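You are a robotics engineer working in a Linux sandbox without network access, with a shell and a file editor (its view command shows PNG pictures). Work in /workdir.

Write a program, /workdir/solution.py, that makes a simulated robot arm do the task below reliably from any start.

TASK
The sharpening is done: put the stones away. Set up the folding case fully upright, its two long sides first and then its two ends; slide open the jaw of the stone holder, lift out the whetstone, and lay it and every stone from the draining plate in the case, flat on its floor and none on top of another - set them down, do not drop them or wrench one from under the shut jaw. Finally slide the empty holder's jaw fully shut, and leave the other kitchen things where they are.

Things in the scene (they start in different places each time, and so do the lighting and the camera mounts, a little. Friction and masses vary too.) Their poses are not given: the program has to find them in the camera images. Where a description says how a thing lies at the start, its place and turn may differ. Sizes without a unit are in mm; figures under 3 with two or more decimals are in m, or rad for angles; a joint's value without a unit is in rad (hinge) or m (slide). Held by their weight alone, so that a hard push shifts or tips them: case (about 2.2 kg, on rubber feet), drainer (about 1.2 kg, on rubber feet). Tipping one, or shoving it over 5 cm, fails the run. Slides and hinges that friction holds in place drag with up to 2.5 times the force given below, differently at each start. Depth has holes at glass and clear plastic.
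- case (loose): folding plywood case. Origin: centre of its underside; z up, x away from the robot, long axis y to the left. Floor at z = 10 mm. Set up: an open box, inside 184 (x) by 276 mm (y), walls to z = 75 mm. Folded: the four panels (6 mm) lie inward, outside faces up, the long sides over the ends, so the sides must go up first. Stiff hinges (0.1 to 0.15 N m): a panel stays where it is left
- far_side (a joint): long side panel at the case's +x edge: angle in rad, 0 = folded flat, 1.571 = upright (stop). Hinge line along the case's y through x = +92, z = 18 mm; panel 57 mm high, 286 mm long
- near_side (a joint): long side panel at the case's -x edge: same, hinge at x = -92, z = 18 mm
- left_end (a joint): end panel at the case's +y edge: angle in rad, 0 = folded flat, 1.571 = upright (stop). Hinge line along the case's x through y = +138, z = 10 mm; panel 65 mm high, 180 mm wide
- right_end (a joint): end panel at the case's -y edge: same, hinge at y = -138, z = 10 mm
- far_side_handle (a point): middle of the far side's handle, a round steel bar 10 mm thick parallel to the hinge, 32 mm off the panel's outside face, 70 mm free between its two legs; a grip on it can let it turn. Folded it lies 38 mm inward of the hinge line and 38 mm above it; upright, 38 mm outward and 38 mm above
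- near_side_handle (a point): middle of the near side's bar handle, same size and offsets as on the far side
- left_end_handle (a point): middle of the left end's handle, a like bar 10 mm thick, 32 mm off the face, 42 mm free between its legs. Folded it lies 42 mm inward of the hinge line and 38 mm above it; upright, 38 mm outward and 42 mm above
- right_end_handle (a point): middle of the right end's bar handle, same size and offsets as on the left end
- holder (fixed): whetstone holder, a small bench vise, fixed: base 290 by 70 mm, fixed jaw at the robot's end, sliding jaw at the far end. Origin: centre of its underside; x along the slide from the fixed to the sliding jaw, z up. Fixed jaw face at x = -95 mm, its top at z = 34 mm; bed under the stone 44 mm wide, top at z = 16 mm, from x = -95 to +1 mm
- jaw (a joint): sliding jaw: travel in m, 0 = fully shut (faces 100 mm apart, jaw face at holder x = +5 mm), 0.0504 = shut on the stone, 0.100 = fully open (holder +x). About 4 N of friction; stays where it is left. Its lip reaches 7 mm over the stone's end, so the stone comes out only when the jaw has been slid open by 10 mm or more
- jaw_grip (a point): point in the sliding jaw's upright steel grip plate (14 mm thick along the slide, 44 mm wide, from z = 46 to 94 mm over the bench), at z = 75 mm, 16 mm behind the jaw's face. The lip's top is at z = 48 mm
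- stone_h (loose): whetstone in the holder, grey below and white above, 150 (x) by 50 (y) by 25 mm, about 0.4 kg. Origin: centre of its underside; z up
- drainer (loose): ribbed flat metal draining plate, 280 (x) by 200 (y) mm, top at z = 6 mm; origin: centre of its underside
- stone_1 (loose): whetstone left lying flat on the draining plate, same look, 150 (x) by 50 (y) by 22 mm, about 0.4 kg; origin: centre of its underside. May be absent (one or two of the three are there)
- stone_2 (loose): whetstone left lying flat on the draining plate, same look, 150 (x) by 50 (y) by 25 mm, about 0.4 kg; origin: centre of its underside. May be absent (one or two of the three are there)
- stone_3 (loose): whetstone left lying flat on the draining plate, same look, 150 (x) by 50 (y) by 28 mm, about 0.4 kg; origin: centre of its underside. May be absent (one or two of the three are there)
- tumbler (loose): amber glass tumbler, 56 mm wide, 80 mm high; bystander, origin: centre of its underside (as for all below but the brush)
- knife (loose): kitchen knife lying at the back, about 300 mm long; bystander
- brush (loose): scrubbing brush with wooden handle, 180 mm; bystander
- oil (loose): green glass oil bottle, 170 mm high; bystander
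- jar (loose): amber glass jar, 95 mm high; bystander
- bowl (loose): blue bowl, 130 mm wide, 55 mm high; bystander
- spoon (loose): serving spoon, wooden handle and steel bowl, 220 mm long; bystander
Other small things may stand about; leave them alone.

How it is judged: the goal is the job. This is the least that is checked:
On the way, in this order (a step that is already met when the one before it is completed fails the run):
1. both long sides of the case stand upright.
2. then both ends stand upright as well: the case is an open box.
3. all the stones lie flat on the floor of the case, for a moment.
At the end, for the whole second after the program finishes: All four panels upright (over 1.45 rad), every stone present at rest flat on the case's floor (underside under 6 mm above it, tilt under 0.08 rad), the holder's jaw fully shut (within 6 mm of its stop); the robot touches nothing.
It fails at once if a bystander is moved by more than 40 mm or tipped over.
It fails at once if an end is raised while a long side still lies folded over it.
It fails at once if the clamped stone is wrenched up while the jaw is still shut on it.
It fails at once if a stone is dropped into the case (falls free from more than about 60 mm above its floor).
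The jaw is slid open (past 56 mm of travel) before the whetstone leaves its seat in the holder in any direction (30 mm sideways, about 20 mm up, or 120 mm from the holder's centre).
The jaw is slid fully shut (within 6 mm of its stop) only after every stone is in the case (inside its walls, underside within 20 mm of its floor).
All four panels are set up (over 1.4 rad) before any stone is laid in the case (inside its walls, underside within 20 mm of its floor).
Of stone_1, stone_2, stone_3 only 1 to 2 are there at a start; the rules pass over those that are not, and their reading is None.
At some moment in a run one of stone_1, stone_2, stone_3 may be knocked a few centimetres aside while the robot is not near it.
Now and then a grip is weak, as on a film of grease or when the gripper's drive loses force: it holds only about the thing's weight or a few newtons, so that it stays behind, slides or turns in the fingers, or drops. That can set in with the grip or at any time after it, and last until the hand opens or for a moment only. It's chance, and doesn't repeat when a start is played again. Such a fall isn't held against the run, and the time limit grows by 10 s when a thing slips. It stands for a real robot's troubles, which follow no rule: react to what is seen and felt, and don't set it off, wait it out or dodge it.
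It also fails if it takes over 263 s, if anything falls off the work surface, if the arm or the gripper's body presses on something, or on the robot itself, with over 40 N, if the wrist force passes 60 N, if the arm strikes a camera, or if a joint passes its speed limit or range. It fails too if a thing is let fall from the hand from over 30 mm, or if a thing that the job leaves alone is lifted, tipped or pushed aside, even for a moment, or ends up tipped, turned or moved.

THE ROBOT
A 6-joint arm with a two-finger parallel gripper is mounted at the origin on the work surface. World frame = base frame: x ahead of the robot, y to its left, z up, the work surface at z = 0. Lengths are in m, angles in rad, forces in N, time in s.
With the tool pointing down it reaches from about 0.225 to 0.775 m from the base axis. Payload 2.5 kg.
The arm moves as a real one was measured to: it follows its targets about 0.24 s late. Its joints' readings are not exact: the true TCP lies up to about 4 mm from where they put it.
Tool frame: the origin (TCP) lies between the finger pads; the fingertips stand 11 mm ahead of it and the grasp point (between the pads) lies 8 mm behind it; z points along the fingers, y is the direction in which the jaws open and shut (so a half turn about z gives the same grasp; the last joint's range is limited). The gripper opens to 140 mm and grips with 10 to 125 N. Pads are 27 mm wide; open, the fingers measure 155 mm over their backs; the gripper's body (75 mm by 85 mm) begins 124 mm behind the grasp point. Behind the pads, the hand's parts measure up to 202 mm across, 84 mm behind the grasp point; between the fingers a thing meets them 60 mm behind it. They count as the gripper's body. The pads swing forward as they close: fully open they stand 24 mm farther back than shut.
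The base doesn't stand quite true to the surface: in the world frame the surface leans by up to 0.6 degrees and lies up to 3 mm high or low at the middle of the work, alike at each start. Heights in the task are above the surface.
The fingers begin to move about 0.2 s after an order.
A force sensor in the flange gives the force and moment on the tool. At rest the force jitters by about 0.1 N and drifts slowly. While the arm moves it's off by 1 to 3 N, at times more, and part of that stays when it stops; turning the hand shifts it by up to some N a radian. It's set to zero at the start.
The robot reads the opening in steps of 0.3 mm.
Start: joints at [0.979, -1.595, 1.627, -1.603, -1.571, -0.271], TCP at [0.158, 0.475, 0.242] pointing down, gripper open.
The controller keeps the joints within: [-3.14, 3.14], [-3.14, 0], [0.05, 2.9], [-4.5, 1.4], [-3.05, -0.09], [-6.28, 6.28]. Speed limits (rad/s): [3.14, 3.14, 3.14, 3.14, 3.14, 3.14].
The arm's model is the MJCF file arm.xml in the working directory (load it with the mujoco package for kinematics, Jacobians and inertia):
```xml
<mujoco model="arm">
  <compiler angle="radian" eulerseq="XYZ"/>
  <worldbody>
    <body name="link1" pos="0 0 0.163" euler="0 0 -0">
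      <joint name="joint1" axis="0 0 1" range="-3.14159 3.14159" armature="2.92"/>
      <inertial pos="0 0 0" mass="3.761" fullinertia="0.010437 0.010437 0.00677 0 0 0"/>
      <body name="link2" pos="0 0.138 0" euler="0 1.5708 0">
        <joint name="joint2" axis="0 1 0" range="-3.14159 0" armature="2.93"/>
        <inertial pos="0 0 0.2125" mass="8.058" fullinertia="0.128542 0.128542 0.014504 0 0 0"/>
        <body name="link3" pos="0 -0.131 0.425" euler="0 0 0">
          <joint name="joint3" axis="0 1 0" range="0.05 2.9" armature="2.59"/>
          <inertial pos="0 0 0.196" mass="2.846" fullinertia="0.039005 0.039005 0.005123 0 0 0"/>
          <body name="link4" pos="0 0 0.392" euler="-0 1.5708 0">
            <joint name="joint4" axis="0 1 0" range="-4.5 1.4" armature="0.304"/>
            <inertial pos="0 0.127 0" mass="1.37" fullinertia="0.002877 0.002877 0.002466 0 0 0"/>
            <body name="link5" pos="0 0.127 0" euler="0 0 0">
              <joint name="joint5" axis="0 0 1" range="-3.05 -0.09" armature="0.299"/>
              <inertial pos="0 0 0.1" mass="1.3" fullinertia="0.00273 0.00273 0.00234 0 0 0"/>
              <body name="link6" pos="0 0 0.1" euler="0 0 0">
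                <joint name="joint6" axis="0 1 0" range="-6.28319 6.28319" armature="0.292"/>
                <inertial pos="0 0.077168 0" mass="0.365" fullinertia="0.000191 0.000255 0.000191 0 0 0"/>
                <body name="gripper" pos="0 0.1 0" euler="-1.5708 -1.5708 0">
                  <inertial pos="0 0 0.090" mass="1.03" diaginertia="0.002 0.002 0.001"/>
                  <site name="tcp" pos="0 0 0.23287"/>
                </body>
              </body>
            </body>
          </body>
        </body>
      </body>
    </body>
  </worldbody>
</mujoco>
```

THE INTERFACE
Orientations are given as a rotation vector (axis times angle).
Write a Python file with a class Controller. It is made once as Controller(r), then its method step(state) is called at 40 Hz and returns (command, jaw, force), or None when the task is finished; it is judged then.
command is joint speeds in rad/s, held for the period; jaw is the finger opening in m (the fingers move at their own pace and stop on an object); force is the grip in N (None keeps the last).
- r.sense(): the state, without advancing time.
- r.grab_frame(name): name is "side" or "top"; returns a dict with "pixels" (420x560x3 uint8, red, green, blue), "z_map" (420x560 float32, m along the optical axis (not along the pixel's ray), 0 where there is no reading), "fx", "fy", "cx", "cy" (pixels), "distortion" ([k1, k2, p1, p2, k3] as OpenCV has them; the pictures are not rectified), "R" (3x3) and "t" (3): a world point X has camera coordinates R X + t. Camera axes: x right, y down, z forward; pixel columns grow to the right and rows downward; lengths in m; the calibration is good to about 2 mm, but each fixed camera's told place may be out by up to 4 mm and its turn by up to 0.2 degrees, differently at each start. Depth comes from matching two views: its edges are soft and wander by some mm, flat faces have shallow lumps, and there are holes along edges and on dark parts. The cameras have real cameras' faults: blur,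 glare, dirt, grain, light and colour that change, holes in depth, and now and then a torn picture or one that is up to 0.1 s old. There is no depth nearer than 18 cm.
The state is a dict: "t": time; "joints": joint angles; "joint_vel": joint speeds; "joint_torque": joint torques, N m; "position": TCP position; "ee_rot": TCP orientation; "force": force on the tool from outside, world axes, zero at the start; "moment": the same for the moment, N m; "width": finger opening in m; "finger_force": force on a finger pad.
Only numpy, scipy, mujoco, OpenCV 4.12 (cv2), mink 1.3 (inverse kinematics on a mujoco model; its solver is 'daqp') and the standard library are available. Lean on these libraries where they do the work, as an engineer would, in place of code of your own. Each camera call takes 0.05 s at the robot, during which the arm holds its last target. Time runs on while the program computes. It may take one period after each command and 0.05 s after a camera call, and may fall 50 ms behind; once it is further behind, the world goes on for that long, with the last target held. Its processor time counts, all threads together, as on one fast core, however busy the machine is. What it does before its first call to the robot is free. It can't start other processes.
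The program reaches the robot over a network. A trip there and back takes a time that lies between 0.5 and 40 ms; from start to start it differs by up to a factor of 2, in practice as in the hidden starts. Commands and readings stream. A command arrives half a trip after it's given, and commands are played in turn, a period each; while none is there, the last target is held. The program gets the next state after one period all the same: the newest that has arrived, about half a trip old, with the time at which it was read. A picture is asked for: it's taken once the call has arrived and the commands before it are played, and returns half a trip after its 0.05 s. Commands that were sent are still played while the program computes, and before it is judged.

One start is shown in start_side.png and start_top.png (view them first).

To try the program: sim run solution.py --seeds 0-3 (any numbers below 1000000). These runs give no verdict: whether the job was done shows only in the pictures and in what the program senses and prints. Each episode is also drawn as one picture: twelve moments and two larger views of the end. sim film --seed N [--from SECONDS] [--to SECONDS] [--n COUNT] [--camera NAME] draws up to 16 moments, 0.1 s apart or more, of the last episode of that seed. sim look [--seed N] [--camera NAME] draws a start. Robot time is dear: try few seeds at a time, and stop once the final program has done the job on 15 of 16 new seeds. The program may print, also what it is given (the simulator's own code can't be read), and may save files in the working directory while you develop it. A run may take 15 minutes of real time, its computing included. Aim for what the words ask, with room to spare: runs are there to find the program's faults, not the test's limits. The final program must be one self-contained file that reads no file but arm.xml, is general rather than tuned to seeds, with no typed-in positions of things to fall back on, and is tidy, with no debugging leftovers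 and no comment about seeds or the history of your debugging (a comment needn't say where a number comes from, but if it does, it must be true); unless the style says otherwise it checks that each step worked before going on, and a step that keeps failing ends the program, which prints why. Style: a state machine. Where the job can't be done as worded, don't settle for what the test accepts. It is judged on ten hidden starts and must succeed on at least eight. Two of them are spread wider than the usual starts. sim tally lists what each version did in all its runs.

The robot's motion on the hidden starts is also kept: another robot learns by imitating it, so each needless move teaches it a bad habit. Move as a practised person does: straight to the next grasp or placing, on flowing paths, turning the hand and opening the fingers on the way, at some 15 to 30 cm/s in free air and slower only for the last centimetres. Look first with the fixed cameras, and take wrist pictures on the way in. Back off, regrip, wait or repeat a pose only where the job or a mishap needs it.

View /workdir/start_side.png

View /workdir/start_top.png

```bash
cd /workdir; ls -la; cat arm.xml; sim --help; nproc; python -V
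```

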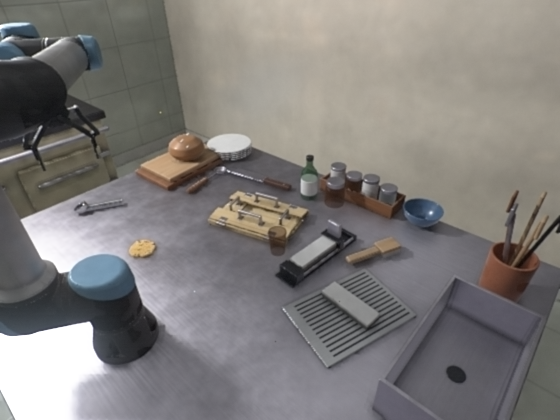

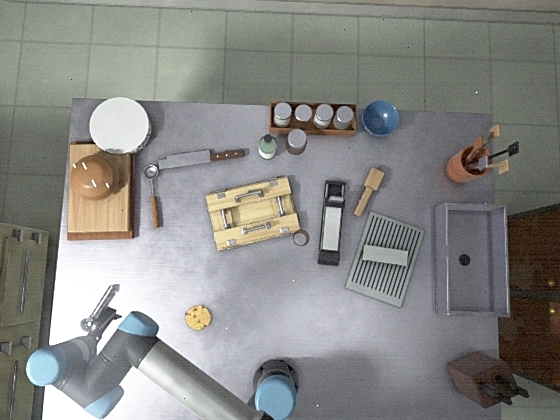

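```text
total 632
drwxr-xr-x  3 agent agent   4096 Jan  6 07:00 .
drwxr-xr-x 23 root  root    4096 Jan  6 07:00 ..
-rw-r--r--  1 agent agent   1910 Jan  1  1970 arm.xml
drwxr-xr-x  2 agent agent   4096 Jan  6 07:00 pics
-rw-r--r--  1 agent agent 257580 Jan  1  1970 start_side.png
-rw-r--r--  1 agent agent 372414 Jan  1  1970 start_top.png
<mujoco model="arm">
  <compiler angle="radian" eulerseq="XYZ"/>
  <worldbody>
    <body name="link1" pos="0 0 0.163" euler="0 0 -0">
      <joint name="joint1" axis="0 0 1" range="-3.14159 3.14159" armature="2.92"/>
      <inertial pos="0 0 0" mass="3.761" fullinertia="0.010437 0.010437 0.00677 0 0 0"/>
      <body name="link2" pos="0 0.138 0" euler="0 1.5708 0">
        <joint name="joint2" axis="0 1 0" range="-3.14159 0" armature="2.93"/>
        <inertial pos="0 0 0.2125" mass="8.058" fullinertia="0.128542 0.128542 0.014504 0 0 0"/>
        <body name="link3" pos="0 -0.131 0.425" euler="0 0 0">
          <joint name="joint3" axis="0 1 0" range="0.05 2.9" armature="2.59"/>
          <inertial pos="0 0 0.196" mass="2.846" fullinertia="0.039005 0.039005 0.005123 0 0 0"/>
          <body name="link4" pos="0 0 0.392" euler="-0 1.5708 0">
            <joint name="joint4" axis="0 1 0" range="-4.5 1.4" armature="0.304"/>
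            <inertial pos="0 0.127 0" mass="1.37" fullinertia="0.002877 0.002877 0.002466 0 0 0"/>
            <body name="link5" pos="0 0.127 0" euler="0 0 0">
              <joint name="joint5" axis="0 0 1" range="-3.05 -0.09" armature="0.299"/>
              <inertial pos="0 0 0.1" mass="1.3" fullinertia="0.00273 0.00273 0.00234 0 0 0"/>
              <body name="link6" pos="0 0 0.1" euler="0 0 0">
                <joint name="joint6" axis="0 1 0" range="-6.28319 6.28319" armature="0.292"/>
                <inertial pos="0 0.077168 0" mass="0.365" fullinertia="0.000191 0.000255 0.000191 0 0 0"/>
                <body name="gripper" pos="0 0.1 0" euler="-1.5708 -1.5708 0">
                  <inertial pos="0 0 0.090" mass="1.03" diaginertia="0.002 0.002 0.001"/>
                  <site name="tcp" pos="0 0 0.23287"/>
                </body>
              </body>
            </body>
          </body>
        </body>
      </body>
    </body>
  </worldbody>
</mujoco>usage: sim [-h] {run,look,film,tally} ...

positional arguments:
  {run,look,film,tally}

options:
  -h, --help            show this help message and exit
4
Python 3.13.15
```

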